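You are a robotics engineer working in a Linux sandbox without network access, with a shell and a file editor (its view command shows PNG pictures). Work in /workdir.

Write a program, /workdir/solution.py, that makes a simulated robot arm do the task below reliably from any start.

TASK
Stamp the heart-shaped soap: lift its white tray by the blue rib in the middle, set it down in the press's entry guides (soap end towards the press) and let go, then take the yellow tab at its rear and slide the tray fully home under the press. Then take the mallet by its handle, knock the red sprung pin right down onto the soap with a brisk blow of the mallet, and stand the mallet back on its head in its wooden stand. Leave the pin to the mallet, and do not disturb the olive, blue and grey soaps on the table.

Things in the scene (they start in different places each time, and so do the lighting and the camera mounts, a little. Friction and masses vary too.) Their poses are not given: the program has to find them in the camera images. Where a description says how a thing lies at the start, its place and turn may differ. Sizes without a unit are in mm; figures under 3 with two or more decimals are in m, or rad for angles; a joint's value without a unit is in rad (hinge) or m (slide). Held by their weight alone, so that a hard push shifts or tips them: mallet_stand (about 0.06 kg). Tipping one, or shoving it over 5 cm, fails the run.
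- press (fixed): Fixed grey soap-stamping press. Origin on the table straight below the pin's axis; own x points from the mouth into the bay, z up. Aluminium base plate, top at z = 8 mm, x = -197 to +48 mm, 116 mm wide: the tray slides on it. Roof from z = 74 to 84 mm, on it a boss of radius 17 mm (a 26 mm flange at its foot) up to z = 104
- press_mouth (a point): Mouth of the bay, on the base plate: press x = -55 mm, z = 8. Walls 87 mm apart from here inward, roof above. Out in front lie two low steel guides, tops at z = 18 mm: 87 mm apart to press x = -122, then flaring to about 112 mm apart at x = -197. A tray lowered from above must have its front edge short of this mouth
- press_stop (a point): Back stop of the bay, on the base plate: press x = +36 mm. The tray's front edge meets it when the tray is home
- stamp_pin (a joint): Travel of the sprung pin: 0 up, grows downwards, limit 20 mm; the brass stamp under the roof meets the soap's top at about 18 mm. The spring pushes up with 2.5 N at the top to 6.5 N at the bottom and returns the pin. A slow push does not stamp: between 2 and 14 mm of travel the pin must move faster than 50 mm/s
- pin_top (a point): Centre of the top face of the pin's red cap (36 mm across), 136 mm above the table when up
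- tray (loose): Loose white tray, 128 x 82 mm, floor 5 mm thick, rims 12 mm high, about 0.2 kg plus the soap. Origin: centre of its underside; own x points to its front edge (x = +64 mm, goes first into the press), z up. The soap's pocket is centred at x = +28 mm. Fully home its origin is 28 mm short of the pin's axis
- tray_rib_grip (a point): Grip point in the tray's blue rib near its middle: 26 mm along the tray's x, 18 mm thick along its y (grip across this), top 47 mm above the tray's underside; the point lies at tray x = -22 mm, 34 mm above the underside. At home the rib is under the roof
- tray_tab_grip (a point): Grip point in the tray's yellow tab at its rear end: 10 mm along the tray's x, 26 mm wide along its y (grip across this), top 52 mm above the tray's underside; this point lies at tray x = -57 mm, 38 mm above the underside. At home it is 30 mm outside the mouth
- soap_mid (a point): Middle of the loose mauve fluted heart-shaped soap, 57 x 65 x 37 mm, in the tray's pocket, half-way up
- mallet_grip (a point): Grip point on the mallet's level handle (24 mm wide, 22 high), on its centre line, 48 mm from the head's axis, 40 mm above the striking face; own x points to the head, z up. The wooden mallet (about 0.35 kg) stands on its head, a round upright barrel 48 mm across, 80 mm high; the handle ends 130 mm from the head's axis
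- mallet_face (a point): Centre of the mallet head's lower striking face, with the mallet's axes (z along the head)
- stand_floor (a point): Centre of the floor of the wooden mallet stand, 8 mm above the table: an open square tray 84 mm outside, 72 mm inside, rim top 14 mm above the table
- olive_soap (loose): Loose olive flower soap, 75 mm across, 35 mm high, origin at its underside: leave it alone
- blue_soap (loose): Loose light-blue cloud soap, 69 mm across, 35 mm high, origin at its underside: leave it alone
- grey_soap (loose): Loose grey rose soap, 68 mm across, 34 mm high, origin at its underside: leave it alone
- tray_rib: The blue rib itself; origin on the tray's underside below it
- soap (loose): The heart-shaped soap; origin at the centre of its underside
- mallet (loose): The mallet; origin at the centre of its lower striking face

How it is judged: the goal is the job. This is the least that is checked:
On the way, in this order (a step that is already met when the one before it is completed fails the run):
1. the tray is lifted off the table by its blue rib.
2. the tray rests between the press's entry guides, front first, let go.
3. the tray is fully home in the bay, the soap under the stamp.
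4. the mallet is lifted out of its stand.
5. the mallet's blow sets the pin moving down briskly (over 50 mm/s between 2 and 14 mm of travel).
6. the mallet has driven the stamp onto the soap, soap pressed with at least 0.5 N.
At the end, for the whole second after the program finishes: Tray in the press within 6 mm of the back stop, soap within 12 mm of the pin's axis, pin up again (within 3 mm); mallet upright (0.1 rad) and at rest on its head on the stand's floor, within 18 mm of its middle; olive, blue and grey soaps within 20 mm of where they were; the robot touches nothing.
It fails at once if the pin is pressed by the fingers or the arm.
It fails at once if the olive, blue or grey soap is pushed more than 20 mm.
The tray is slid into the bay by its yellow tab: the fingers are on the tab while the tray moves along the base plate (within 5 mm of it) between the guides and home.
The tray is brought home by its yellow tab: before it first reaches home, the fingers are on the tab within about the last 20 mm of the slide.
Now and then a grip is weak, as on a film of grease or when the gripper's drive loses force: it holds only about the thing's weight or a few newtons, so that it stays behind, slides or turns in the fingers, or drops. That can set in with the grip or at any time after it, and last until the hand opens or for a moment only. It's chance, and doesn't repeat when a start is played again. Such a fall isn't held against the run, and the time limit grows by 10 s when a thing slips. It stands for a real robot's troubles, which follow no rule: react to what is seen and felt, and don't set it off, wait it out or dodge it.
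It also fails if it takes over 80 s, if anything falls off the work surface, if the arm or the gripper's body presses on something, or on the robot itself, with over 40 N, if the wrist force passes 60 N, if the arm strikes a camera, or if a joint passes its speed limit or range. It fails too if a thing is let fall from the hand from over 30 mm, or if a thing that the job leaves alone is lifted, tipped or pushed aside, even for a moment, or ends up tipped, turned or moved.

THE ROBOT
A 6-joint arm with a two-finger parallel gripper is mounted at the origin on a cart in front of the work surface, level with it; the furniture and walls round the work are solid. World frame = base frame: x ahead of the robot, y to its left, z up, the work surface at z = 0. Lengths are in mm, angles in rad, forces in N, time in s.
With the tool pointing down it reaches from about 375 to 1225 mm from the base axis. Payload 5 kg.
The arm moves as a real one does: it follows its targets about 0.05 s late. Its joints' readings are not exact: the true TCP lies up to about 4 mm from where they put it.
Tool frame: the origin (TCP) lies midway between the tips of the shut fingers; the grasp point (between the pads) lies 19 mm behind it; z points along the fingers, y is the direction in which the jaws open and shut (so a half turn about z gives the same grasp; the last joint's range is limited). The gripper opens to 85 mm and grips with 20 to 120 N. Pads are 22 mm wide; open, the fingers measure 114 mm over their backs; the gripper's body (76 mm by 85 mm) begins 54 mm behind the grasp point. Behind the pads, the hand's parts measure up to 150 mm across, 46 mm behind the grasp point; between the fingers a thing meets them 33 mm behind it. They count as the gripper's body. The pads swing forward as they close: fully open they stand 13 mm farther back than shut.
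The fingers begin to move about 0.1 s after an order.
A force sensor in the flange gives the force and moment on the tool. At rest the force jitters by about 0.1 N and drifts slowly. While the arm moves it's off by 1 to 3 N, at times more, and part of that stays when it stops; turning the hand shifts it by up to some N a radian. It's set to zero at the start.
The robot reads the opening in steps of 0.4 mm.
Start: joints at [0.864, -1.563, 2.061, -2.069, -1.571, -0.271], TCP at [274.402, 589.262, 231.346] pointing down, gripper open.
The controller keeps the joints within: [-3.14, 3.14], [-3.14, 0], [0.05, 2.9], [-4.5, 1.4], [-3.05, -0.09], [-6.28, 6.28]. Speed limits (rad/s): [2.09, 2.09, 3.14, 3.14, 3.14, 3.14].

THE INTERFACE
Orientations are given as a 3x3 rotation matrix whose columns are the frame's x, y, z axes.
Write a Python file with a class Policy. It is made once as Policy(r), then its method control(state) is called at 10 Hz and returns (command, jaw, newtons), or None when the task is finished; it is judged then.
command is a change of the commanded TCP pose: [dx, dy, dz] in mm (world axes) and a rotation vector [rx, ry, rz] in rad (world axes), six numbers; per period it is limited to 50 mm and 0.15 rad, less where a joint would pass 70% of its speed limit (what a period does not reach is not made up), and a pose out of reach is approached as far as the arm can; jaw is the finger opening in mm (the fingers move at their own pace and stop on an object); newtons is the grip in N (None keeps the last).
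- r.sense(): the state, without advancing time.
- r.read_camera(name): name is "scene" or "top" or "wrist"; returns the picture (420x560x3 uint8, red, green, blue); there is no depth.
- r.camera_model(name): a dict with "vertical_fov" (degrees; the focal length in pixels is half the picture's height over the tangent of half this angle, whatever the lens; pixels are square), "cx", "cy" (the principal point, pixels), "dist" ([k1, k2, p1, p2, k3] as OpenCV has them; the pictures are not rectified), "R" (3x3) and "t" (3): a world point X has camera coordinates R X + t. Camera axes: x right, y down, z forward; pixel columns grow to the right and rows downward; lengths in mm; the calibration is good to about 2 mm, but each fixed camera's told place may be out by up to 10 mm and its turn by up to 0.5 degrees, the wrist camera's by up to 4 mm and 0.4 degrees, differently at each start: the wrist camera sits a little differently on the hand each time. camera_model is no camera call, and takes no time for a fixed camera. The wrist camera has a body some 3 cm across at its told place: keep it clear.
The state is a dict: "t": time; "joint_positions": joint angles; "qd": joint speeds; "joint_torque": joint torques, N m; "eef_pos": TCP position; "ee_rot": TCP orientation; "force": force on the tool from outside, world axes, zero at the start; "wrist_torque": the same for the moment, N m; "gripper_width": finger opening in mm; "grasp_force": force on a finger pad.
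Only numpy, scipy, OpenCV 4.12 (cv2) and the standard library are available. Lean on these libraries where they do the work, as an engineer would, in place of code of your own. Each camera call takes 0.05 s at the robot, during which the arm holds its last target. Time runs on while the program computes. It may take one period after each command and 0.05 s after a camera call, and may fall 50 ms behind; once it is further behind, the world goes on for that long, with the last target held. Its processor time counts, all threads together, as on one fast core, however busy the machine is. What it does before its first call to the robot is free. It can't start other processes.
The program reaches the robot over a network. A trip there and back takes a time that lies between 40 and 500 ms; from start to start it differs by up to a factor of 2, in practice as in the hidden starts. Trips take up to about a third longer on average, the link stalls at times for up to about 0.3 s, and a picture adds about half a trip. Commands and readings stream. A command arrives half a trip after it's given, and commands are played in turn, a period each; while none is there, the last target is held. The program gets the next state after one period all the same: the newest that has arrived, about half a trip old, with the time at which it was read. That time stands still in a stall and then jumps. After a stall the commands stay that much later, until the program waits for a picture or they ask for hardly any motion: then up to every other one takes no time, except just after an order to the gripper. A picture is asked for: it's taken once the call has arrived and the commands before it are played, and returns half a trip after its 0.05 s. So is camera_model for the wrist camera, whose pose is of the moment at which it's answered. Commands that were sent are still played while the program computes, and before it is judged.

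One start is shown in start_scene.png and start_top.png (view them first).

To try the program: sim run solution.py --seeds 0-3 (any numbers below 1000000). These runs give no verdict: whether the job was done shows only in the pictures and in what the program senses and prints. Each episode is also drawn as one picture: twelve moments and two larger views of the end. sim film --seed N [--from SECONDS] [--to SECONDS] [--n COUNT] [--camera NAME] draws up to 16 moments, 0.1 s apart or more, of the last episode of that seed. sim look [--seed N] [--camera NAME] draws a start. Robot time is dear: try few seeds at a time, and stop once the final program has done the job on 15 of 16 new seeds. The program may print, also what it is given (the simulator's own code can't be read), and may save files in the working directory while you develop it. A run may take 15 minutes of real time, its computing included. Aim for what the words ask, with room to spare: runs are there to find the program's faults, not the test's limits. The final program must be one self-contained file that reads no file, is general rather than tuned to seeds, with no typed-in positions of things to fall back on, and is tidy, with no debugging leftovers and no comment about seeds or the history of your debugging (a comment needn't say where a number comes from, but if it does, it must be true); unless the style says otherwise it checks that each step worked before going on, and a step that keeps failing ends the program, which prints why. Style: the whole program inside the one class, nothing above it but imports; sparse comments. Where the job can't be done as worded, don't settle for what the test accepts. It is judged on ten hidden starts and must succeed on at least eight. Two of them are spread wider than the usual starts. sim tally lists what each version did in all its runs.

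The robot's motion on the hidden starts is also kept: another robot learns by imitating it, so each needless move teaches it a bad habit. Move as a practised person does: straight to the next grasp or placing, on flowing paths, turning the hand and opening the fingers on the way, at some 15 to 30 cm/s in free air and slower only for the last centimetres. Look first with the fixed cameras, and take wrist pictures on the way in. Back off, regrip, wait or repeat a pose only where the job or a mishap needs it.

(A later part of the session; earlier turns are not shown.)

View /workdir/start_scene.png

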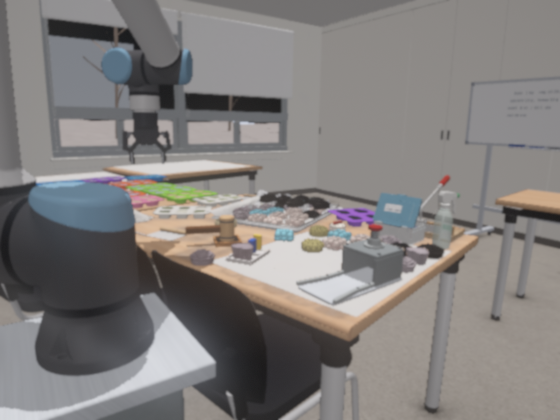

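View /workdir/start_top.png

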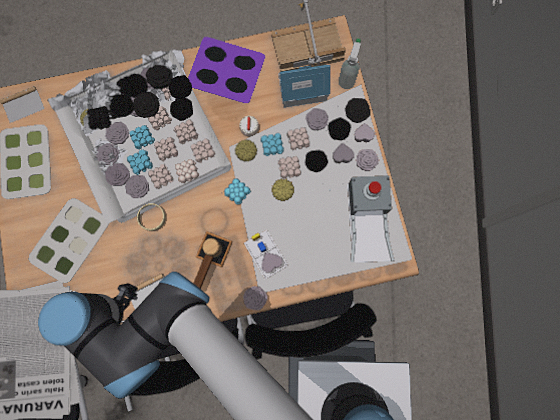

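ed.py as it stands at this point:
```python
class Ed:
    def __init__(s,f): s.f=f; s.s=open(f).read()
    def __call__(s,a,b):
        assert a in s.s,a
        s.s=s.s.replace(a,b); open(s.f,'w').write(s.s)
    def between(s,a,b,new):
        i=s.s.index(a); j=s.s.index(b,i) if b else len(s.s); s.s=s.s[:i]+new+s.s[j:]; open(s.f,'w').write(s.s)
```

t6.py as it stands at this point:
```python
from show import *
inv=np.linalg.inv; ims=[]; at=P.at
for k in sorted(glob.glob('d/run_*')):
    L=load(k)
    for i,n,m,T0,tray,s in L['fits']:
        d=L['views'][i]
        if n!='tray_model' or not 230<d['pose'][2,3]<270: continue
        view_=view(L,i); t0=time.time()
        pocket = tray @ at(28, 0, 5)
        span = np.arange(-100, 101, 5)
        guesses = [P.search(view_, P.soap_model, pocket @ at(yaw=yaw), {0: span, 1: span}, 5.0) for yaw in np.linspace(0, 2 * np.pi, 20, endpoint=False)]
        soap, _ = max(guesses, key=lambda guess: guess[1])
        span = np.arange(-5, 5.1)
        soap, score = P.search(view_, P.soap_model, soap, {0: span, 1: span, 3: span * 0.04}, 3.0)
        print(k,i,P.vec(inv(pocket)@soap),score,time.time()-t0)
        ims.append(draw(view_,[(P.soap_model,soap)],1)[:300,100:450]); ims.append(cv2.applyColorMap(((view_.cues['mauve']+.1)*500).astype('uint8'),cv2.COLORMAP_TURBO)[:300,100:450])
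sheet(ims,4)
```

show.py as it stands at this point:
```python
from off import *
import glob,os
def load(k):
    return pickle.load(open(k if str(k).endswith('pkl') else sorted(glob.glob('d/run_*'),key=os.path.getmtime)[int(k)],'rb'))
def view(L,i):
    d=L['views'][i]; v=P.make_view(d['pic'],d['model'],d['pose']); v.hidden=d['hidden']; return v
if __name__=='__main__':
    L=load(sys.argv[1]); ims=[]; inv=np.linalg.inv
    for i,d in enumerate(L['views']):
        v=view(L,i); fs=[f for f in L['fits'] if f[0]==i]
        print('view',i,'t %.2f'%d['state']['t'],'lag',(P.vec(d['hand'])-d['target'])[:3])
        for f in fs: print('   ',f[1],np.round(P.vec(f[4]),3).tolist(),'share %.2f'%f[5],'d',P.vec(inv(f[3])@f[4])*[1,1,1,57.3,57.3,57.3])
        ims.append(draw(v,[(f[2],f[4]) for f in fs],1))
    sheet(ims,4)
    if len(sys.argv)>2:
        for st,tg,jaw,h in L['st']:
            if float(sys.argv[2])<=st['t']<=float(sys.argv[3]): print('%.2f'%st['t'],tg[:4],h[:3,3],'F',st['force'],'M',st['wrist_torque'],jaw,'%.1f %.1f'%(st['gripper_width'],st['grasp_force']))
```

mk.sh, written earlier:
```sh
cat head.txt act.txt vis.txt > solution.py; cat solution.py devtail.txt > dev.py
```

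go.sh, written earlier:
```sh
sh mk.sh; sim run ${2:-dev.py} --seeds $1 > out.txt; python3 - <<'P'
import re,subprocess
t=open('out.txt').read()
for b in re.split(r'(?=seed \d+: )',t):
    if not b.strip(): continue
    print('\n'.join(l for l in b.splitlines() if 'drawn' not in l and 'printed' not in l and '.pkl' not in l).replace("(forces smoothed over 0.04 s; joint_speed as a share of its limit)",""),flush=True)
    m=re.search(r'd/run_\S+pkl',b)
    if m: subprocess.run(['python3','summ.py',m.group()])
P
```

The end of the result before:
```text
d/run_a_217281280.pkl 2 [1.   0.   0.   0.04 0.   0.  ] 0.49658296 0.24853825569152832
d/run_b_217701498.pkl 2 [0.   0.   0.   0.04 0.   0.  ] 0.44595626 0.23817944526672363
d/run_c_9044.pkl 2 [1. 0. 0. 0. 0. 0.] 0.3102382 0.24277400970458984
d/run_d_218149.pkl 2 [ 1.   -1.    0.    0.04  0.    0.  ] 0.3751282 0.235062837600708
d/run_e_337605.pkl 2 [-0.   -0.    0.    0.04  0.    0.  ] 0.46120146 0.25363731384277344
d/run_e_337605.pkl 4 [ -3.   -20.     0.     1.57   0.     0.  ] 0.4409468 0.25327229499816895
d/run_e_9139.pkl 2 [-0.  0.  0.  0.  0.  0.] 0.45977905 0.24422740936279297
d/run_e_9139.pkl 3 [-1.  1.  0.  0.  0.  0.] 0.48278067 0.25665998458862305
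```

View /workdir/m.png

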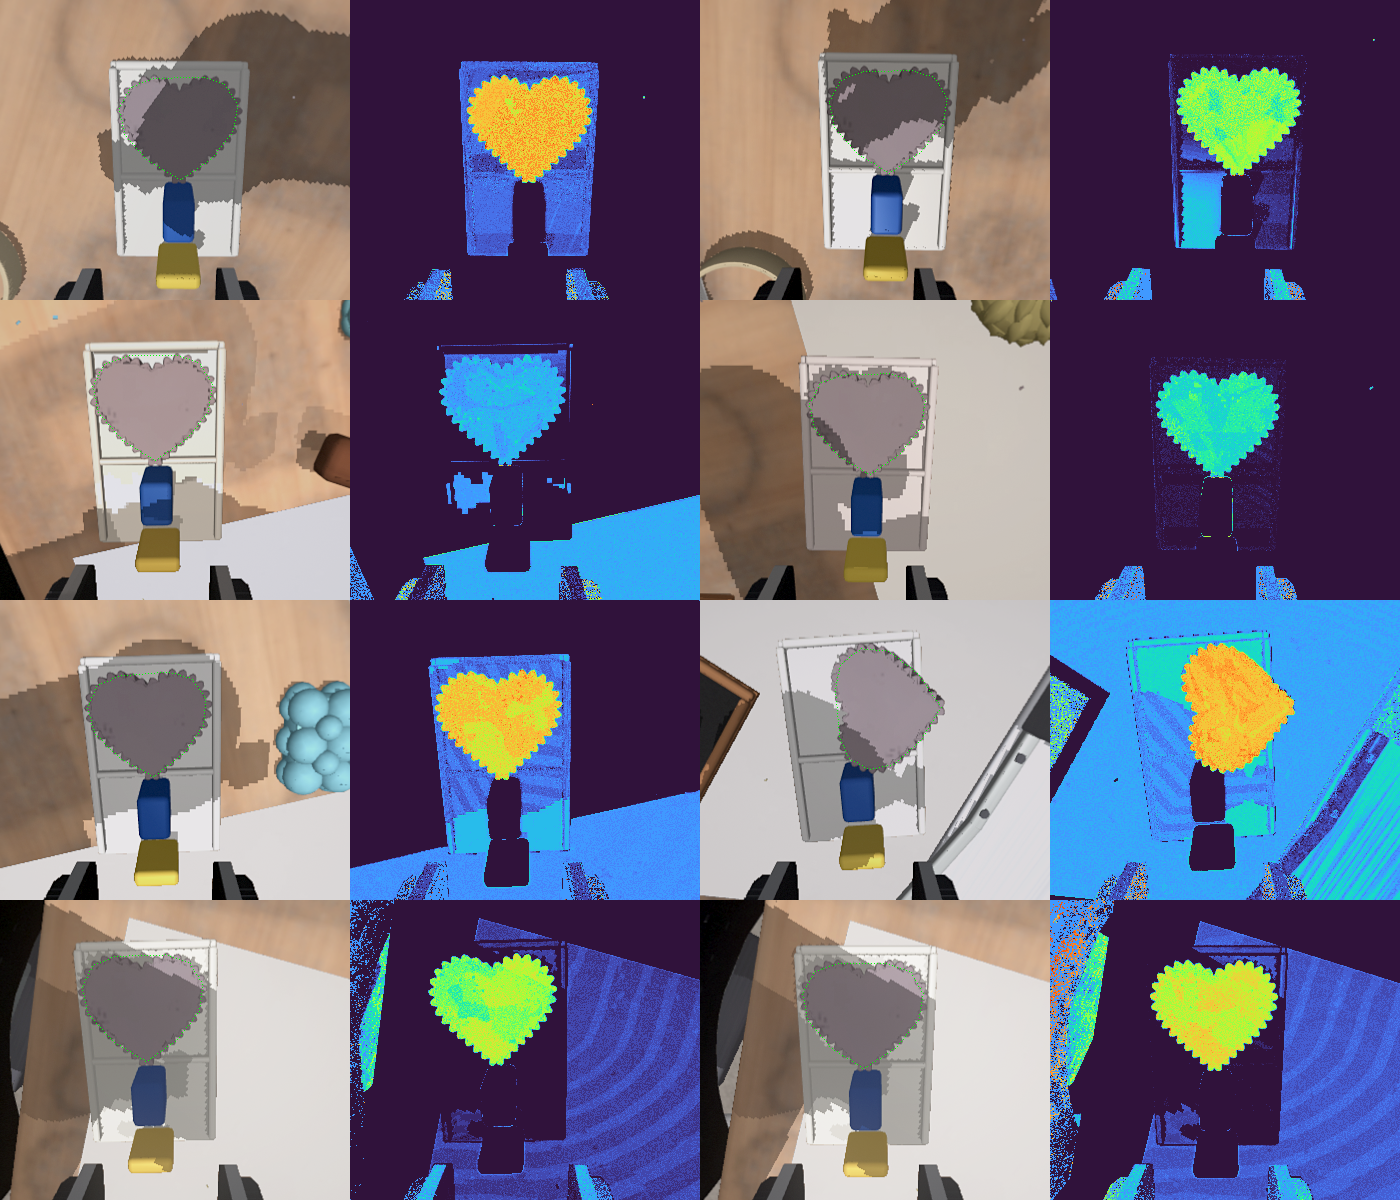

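```bash
cd /workdir; python3 - <<'E'
from ed import Ed
R=Ed('vis.txt')
R('(10 * (np.minimum(red, blue) - green) / total).clip(-0.1, 0.4)','(6 * (red + blue - 2 * green) / total).clip(-0.5, 0.8)')
R=Ed('act.txt')
R("""        span = np.arange(-100, 101, 5)
""","""        span = np.arange(-5, 5.1)
        near = {0: span, 1: span, 3: span * 0.04}
        if self.tilt(tray) > 0.15 or self.search(view, [(self.soap_model[0][0], "dark")], pocket, near, 3.0)[1] > 0.45:
            return False
        span = np.arange(-100, 101, 5)
""")
R("""        span = np.arange(-5, 5.1)
        soap, score = self.search(view, self.soap_model, soap, {0: span, 1: span, 3: span * 0.04}, 3.0)
""","""        soap, score = self.search(view, self.soap_model, soap, near, 3.0)
""")
R("< 8 or self.tilt(tray) > 0.15:","< 8:")
R=Ed('t6.py'); R("time.time()-t0)","P.search(view_, [(P.soap_model[0][0], 'dark')], pocket, {0: span, 1: span, 3: span * 0.04}, 3.0)[1])")
E
sh mk.sh; python3 t6.py; echo f > d/tag
echo "[(40,1.3,19,0.6)]" > d/fault; sh go.sh 12 faulty.py;  python3 show.py -1 >/dev/null; cp m.png m2.png
echo "[(70,0.9,23.9,9)]" > d/fault; sh go.sh 14 faulty.py;  python3 show.py -1 >/dev/null
```

View /workdir/m2.png

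View /workdir/m.png

```text
d/run_a_217281280.pkl 2 [1.   0.   0.   0.04 0.   0.  ] 0.52846146 0.5122891
d/run_b_217701498.pkl 2 [ 1.  0.  0. -0.  0.  0.] 0.5208627 0.49144027
d/run_c_9044.pkl 2 [1. 0. 0. 0. 0. 0.] 0.5515243 0.46777698
d/run_d_218149.pkl 2 [ 2.   -1.    0.    0.04  0.    0.  ] 0.4275808 0.41551852
d/run_e_337605.pkl 2 [ 1. -0.  0. -0.  0.  0.] 0.51506567 0.5387663
d/run_e_337605.pkl 4 [ -2.   -21.     0.     1.61   0.     0.  ] 0.4735411 0.24649301
d/run_e_9139.pkl 2 [-0.  0.  0.  0.  0.  0.] 0.52322686 0.4945706
d/run_e_9139.pkl 3 [0. 1. 0. 0. 0. 0.] 0.52304727 0.51770544
seed 12: ran (34.93 s, 1.68 s of it while the program computed)
  peaks : {'wrist_N': 27.64, 'joint_speed': 0.3}
    plan (40, 1.3, 19, 0.6)
1 run
== d/run_f_337605.pkl T 33.1583
 cal [ 3.44 -0.19  1.21] 0.97
  4.1:take=True 6.5:load_tray=False 6.8:find=False 10.1:take=True 11.7:set_down=True 12.5:reseat_soap=True 12.5:load_tray=False 13.5:reseat_soap=False 15.0:take=True 16.8:in_hand=(False, [0.0, 0.0, 0.0]) 16.8:locate_press=True 17.8:set_down=True 18.9:locate_press=True 18.9:load_tray=True 21.0:locate_press=True 21.0:gap_to_stop=3.34 22.1:feel_stop=True 22.3:slide_tray=True 25.6:take=True 27.7:carry_mallet=True 27.9:in_hand=(False, [0.0, 0.0, 0.0]) 29.0:strike=True 30.9:carry_mallet=True 31.2:in_hand=(False, [0.0, 0.0, 0.0]) 32.0:set_down=True 32.3:use_mallet=False 33.5:use_mallet=True
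  0:tel 0.85 0:pel 0.85 1:?? 0.97 2:tel 0.84 3:tel 0.81 4:tel 0.76 5:tel 0.80 6:tel 0.78 6:pel 0.86 6:pks 0.97 7:pel 0.65 7:pks 1.00 7:tel 0.84 8:mel 0.69 8:mel 0.91 9:pel 0.59 9:pks 0.61 9:?? 0.76 10:mel 0.95 10:sel 0.82 11:mel 0.84 12:mel 0.86 13:mel 0.96 13:sel 0.80
  press [[0.3, 0.2, 0.1], [0.4, 0.5, -0.1], [0.8, 0.7, -0.1], [0.0, -0.0, -0.0]]
  z [('t', -1.4), ('t', -2.7), ('t', -2.5), ('p', -1.4), ('p', -1.4), ('t', 6.2), ('p', -1.4), ('m', 6.7), ('m', 6.4)]
   set_down dFz [ 0 -1 -1  0 -1 -2 -1 -1 -1  0 -1  0  0  1 -1] dFx max 2
   set_down dFz [ 0 -2 -1 -2  0 -1 -1  0 -1 -1  2  2  1] dFx max 1
   feel_stop dFz [ 0  0  0  0  0  1  1  5  9 13  2  2  1  0] dFx max 14
   strike dFz [ 0  1 -1  1  0 19 10  3  4 -1 -2 -1 -1  0 -1] dFx max 4
   set_down dFz [ 0  0  2  5  3 -3  3  1  1  1  2  2  5  5] dFx max 1
  grip . . . . . . . . . . . . . . 0 0 0 39 39 39 39 39 39 39 39 39 0 0 0 . . . . . . . . . . . 0 0 24 26 26 26 26 26 26 26 . . . . . . . . . . . . 0 0 38 38 39 39 39 39 39 39 39 39 39 39 39 . . . . 0 0 24 24 24 24 24 24 24 24 24 24 24 26 . . . . . . . . . . . . . . 0 0 68 68 68 68 68 68 68 68 68 68 68 68 68 69 70 69 69 69 69 69 69 69 69 69 69 69 69 69 69 69 . . . . . .
seed 14: ran (27.2 s, 2.1 s of it while the program computed)
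  peaks : {'wrist_N': 11.14, 'joint_speed': 0.6}
    plan (70, 0.9, 23.9, 9)
    Stopped: the mallet has fallen where the hand cannot get at it
1 run
== d/run_f_689086.pkl T 25.6833
 cal [ 0.32 -1.51 -0.22] 0.97
  3.6:take=True 6.6:in_hand=(False, [0.0, 0.0, 0.0]) 6.6:locate_press=True 7.6:set_down=True 8.8:locate_press=True 8.8:load_tray=True 10.9:locate_press=True 10.9:gap_to_stop=3.60 12.4:feel_stop=True 12.6:slide_tray=True 15.8:take=True 17.9:carry_mallet=True 18.3:in_hand=(True, [0.0, 0.0, 0.0]) 18.3:strike=False 20.3:carry_mallet=True 20.9:in_hand=(True, [0.0, 0.0, 0.0]) 21.9:set_down=True 22.1:use_mallet=False 23.1:use_mallet=False 23.9:find=False
  0:tel 0.73 0:pel 0.87 1:?? 0.97 2:tel 0.91 3:tel 0.77 3:pel 0.77 3:pks 0.89 4:pel 0.69 4:pks 0.92 4:tel 0.79 5:mel 0.85 5:mel 0.97 6:pel 0.83 6:pks 0.75 6:?? 0.57 7:mel 0.93 7:sel 0.74 8:mel 0.21 8:mel 0.22 8:mel 0.22 8:mel 0.25 9:mel 0.18 9:mel 0.28 9:mel 0.25 9:mel 0.31 10:mel 0.23 10:mel 0.28 10:mel 0.27 11:mel 0.44 11:fel 0.53 11:mel 0.81 11:fel 0.97 12:fel 0.92 12:sel 0.00
  press [[0.4, 1.0, -0.0], [0.3, 1.0, -0.1], [0.2, 1.1, -0.0], [-0.0, 0.0, -0.0]]
  z [('t', -0.8), ('p', -0.8), ('p', -0.8), ('t', 6.6), ('p', -0.8), ('m', 6.0), ('m', 19.8), ('m', 7.3)]
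   set_down dFz [ 0  0 -1  1  1  1 -2  0 -1 -1  0  4  3] dFx max 1
   feel_stop dFz [0 0 1 0 0 0 0 0 4 9 6 0 2 1 0] dFx max 9
   strike dFz [ 0 -3 -3  1  2  2  3  2  2] dFx max 3
   set_down dFz [ 0  0  0 -2 -1 -1 -1 -1 -1 -2 -3] dFx max 1
  grip . . . . . . . . . . . . 0 0 39 39 39 39 39 39 39 39 39 39 39 39 39 39 39 39 39 39 39 . . . . . 0 0 25 25 24 24 24 24 24 24 24 24 24 24 24 26 . . . . . . . . . . . . . 0 0 68 68 68 68 68 68 68 5 4 1 0 0 0 0 0 0 0 0 0 0 0 0 0 0 0 . . . . . . . . . . . . . .
```

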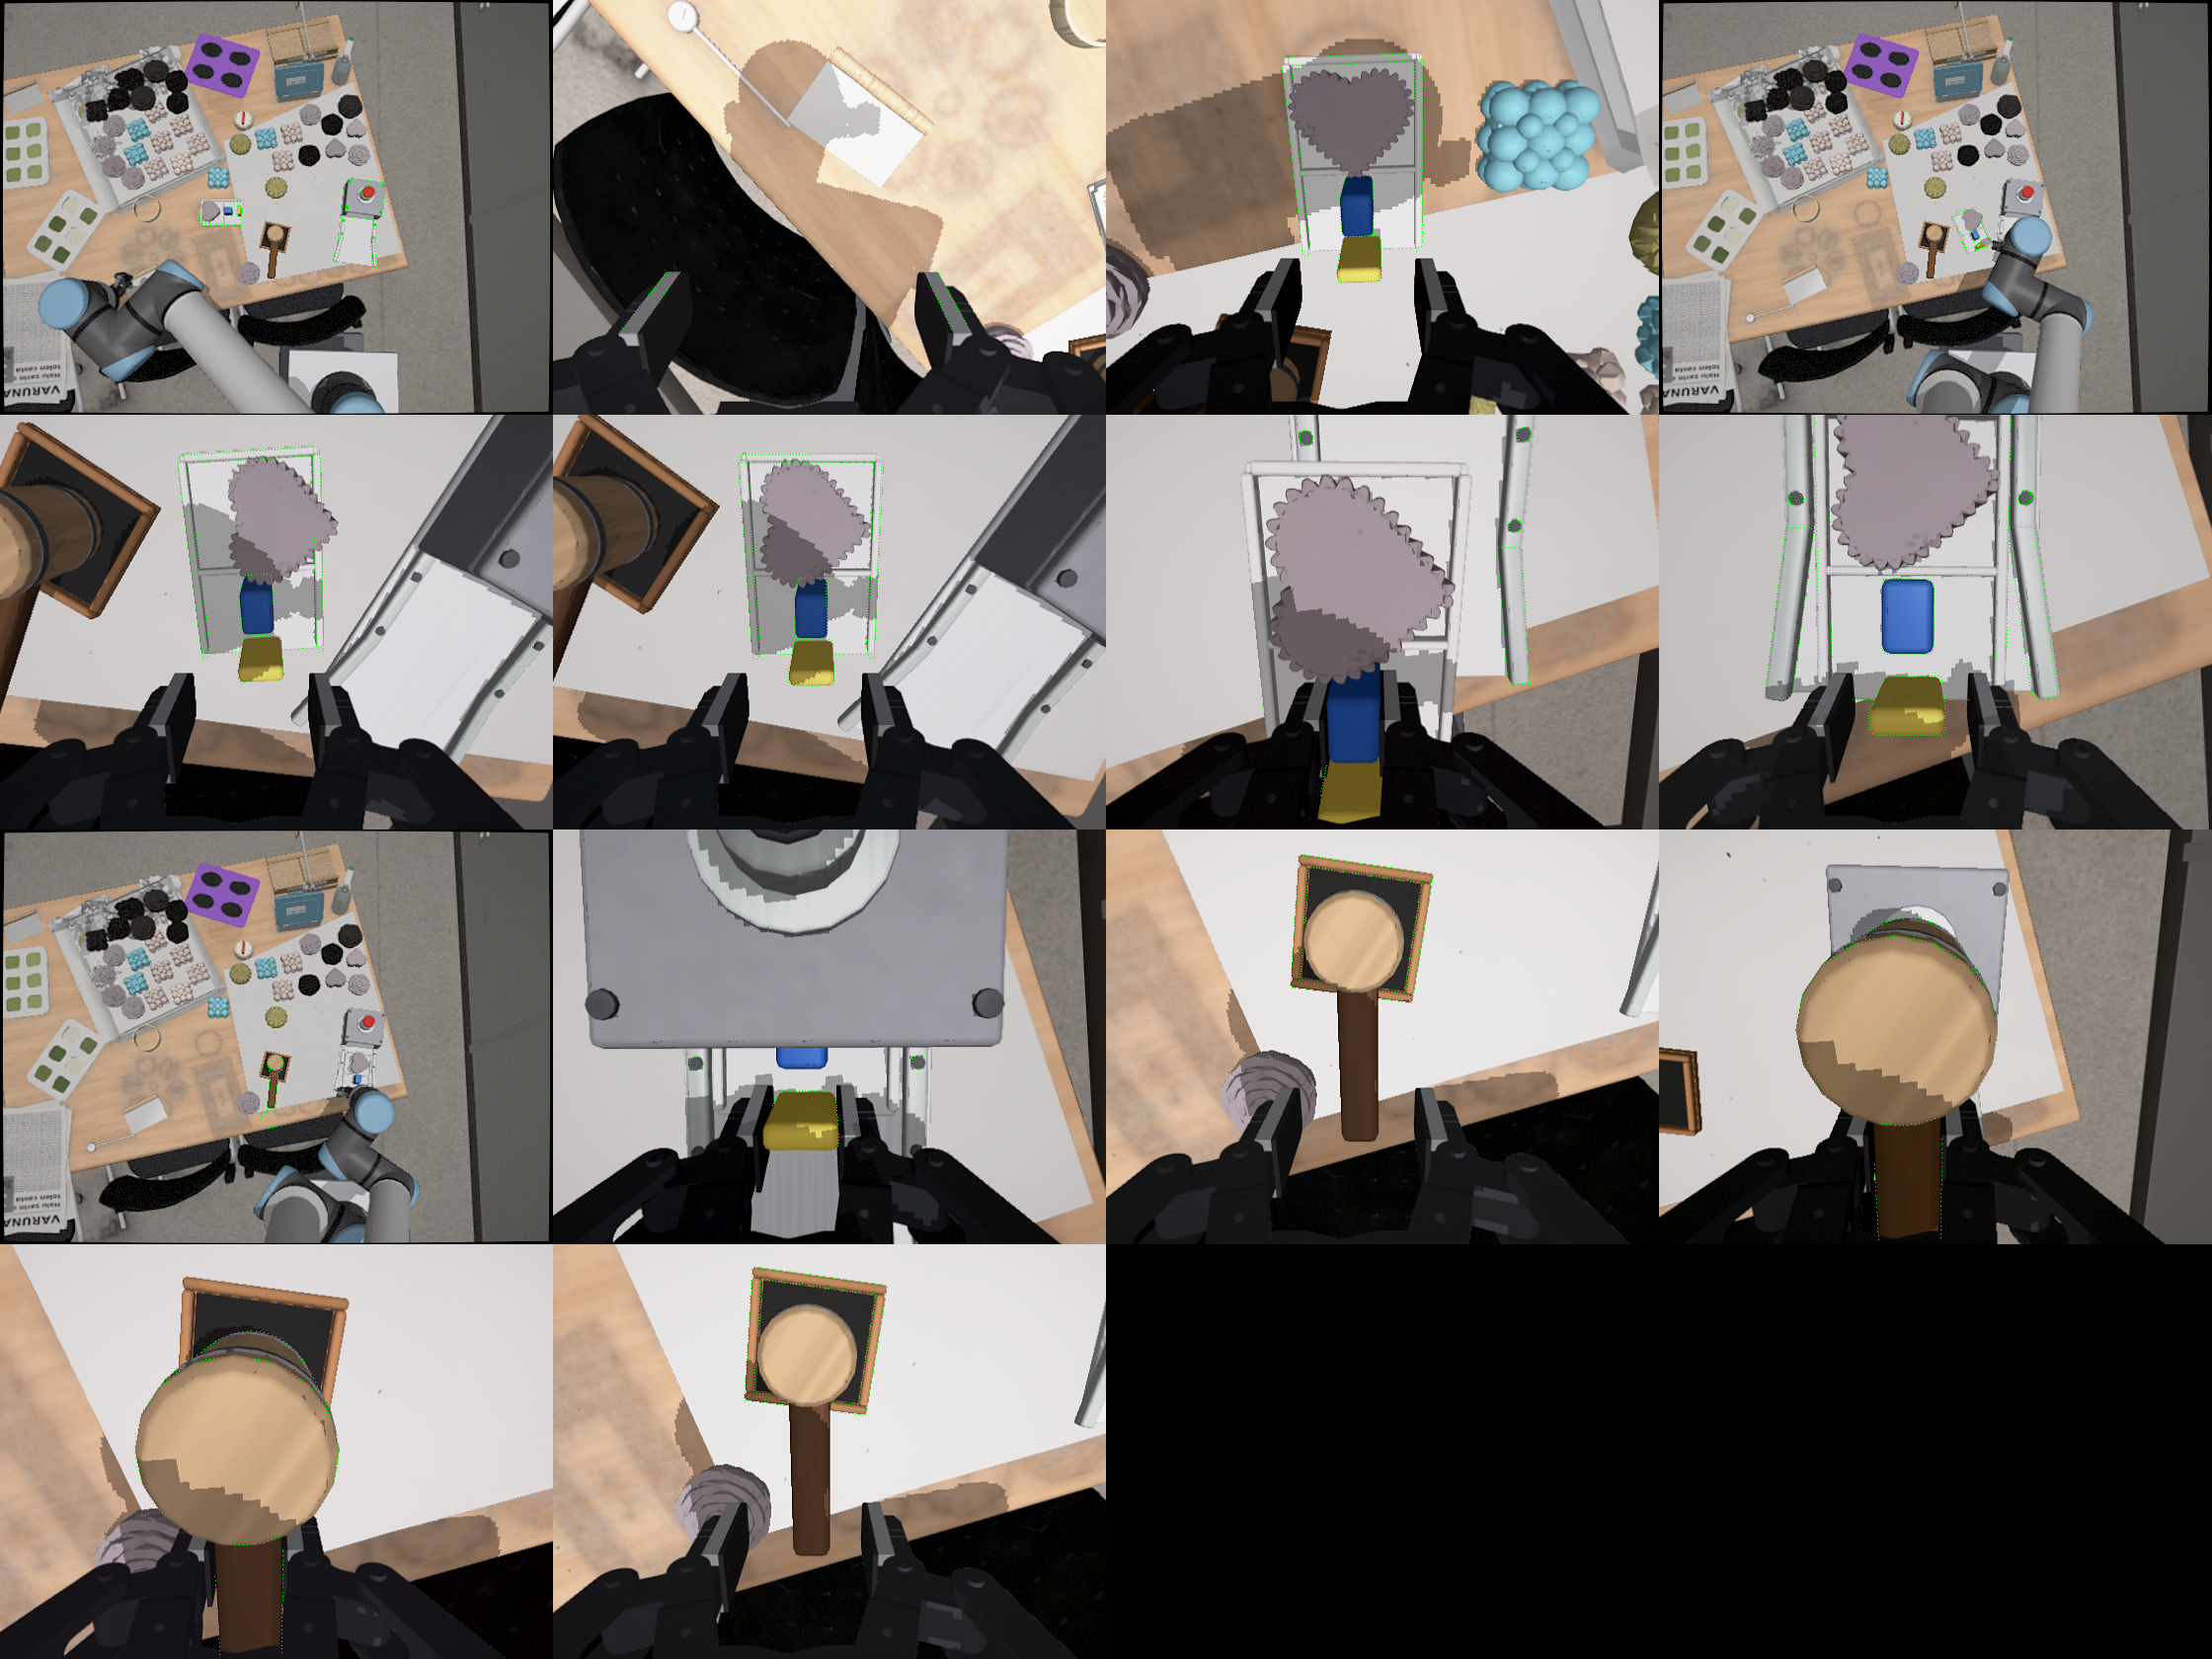

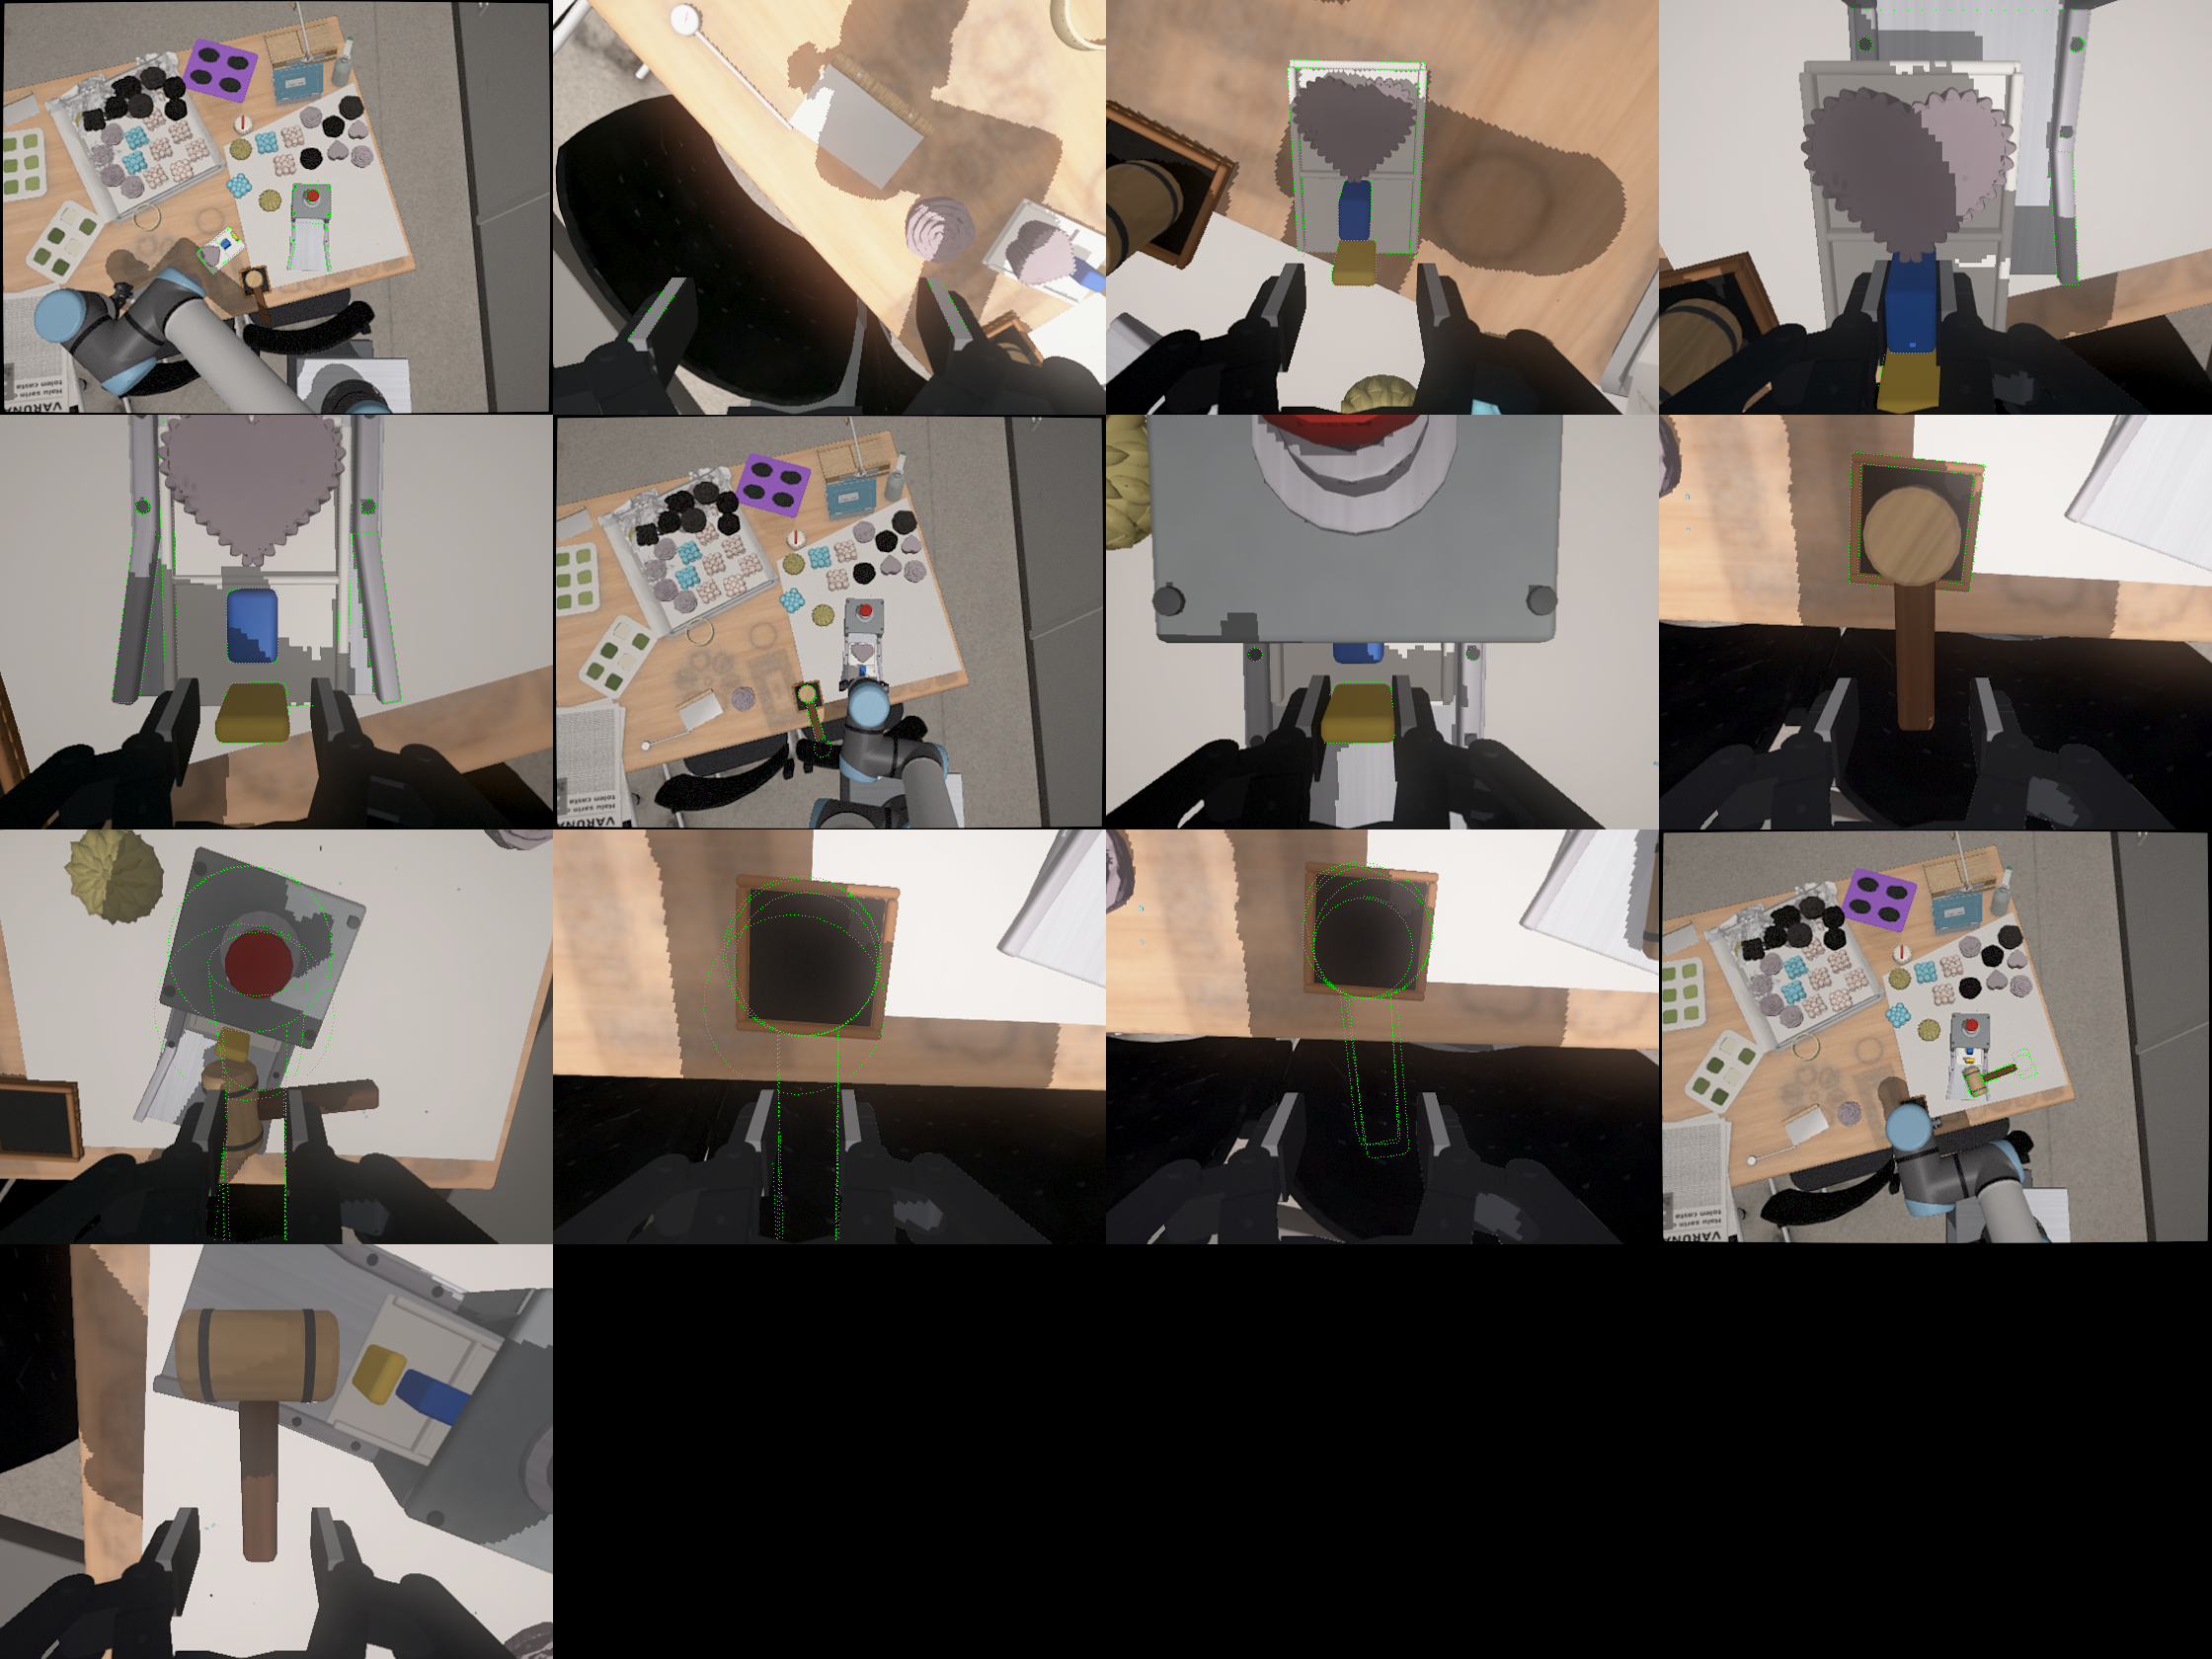

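```bash
cd /workdir; cat > t7.py <<'E'
from show import *
from scipy.optimize import least_squares
a=[0,-612.7,-571.55,0,0,0]; d=[180.7,0,0,174.15,119.85,116.55]; al=[np.pi/2,0,0,np.pi/2,-np.pi/2,0]
def fk(q):
    T=P.at(yaw=np.pi); out=[]
    for i in range(6): T=T@P.at(z=d[i],yaw=q[i])@P.at(a[i],roll=al[i]); out.append(T)
    return out
for k in sorted(glob.glob('d/run_*')):
    L=load(k); s=max(L['st'],key=lambda s:s[0]['joint_positions'][2]); q=s[0]['joint_positions']
    pr=[f for f in L['fits'] if f[1]=='press_marks'][-1][4]
    print(k,P.vec(pr)[[0,1,3]],'r %.0f'%np.hypot(*s[3][:2,3]),q,fk(q)[2][:3,3],fk(q)[3][:3,3])
s=L['st'][0]; tool=np.linalg.inv(fk(s[0]['joint_positions'])[5])@s[3]; print(P.vec(tool))
for r in (420,380,350,330):
  for lean in (0,.12,.25):
    G=P.at(r,0,47,pitch=-lean); q=least_squares(lambda q:P.vec(np.linalg.inv(G)@fk(q)[5]@tool)*[1,1,1,300,300,300],[-.4,-1.6,2.6,-2.5,-1.57,-.4]).x
    F=fk(q); print(r,lean,q,'w1',np.hypot(*F[2][:2,3]).round(),F[2][2,3].round(),'w2',np.hypot(*F[3][:2,3]).round())
E
python3 t7.py
```

```text
d/run_a_217281280.pkl [622.29  18.84  -0.19] r 437 [-0.3  -1.62  2.75 -2.95 -1.54 -0.11] [204.64 -63.79 275.61] [256.46 102.47 275.61]
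d/run_b_217701498.pkl [613.37 -12.15  -0.17] r 424 [-0.42 -1.65  2.78 -2.94 -1.51 -0.25] [179.81 -80.34 275.06] [250.85  78.66 275.06]
d/run_c_9044.pkl [615.63  -7.42   0.11] r 425 [-0.61 -1.67  2.77 -2.86 -1.41 -0.71] [ 161.72 -112.58  281.38] [261.22  30.35 281.38]
d/run_d_218149.pkl [611.13  -8.74   0.07] r 420 [-0.59 -1.68  2.78 -2.87 -1.42 -0.64] [ 158.4  -105.58  279.44] [254.99  39.34 279.44]
d/run_e_337605.pkl [600.97 -50.    -0.1 ] r 411 [-0.6  -1.71  2.8  -2.88 -1.45 -0.48] [ 149.43 -101.24  280.74] [247.11  42.93 280.74]
d/run_e_9139.pkl [606.18 -31.29   0.19] r 424 [-0.72 -1.7   2.76 -2.79 -1.37 -0.89] [ 148.82 -130.97  289.49] [263.87  -0.24 289.49]
d/run_f_337605.pkl [600.96 -49.92  -0.1 ] r 411 [-0.6  -1.71  2.8  -2.88 -1.45 -0.48] [ 149.5  -101.23  280.71] [247.14  42.98 280.71]
d/run_f_689086.pkl [593.68 117.91  -0.03] r 421 [-0.14 -1.66  2.77 -2.93 -1.54 -0.11] [195.2  -28.47 278.15] [220.33 143.86 278.15]
[  0.05   0.36 153.54  -1.57  -0.     3.14]
420 0 [-0.43 -1.66  2.64 -2.55 -1.57 -0.43] w1 263.0 317.0 w2 315.0
420 0.12 [-0.47 -1.69  2.71 -2.7  -1.52 -0.46] w1 228.0 302.0 w2 287.0
420 0.25 [-0.51 -1.69  2.78 -2.88 -1.45 -0.5 ] w1 191.0 283.0 w2 258.0
380 0 [-0.48 -1.76  2.71 -2.52 -1.57 -0.48] w1 218.0 317.0 w2 279.0
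380 0.12 [-0.52 -1.79  2.78 -2.66 -1.51 -0.52] w1 182.0 303.0 w2 252.0
380 0.25 [-0.59 -1.82  2.85 -2.81 -1.43 -0.57] w1 143.0 284.0 w2 226.0
350 0 [-0.52 -1.84  2.76 -2.49 -1.57 -0.52] w1 184.0 317.0 w2 253.0
350 0.12 [-0.58 -1.89  2.82 -2.6  -1.51 -0.58] w1 147.0 303.0 w2 228.0
350 0.25 [-0.66 -1.95  2.9  -2.72 -1.42 -0.65] w1 106.0 285.0 w2 204.0
330 0 [-0.56 -1.9   2.79 -2.46 -1.57 -0.56] w1 161.0 317.0 w2 237.0
330 0.12 [-0.62 -1.98  2.86 -2.55 -1.5  -0.62] w1 123.0 304.0 w2 213.0
330 0.25 [-0.72 -2.07  2.93 -2.62 -1.41 -0.71] w1 80.0 286.0 w2 192.0
```

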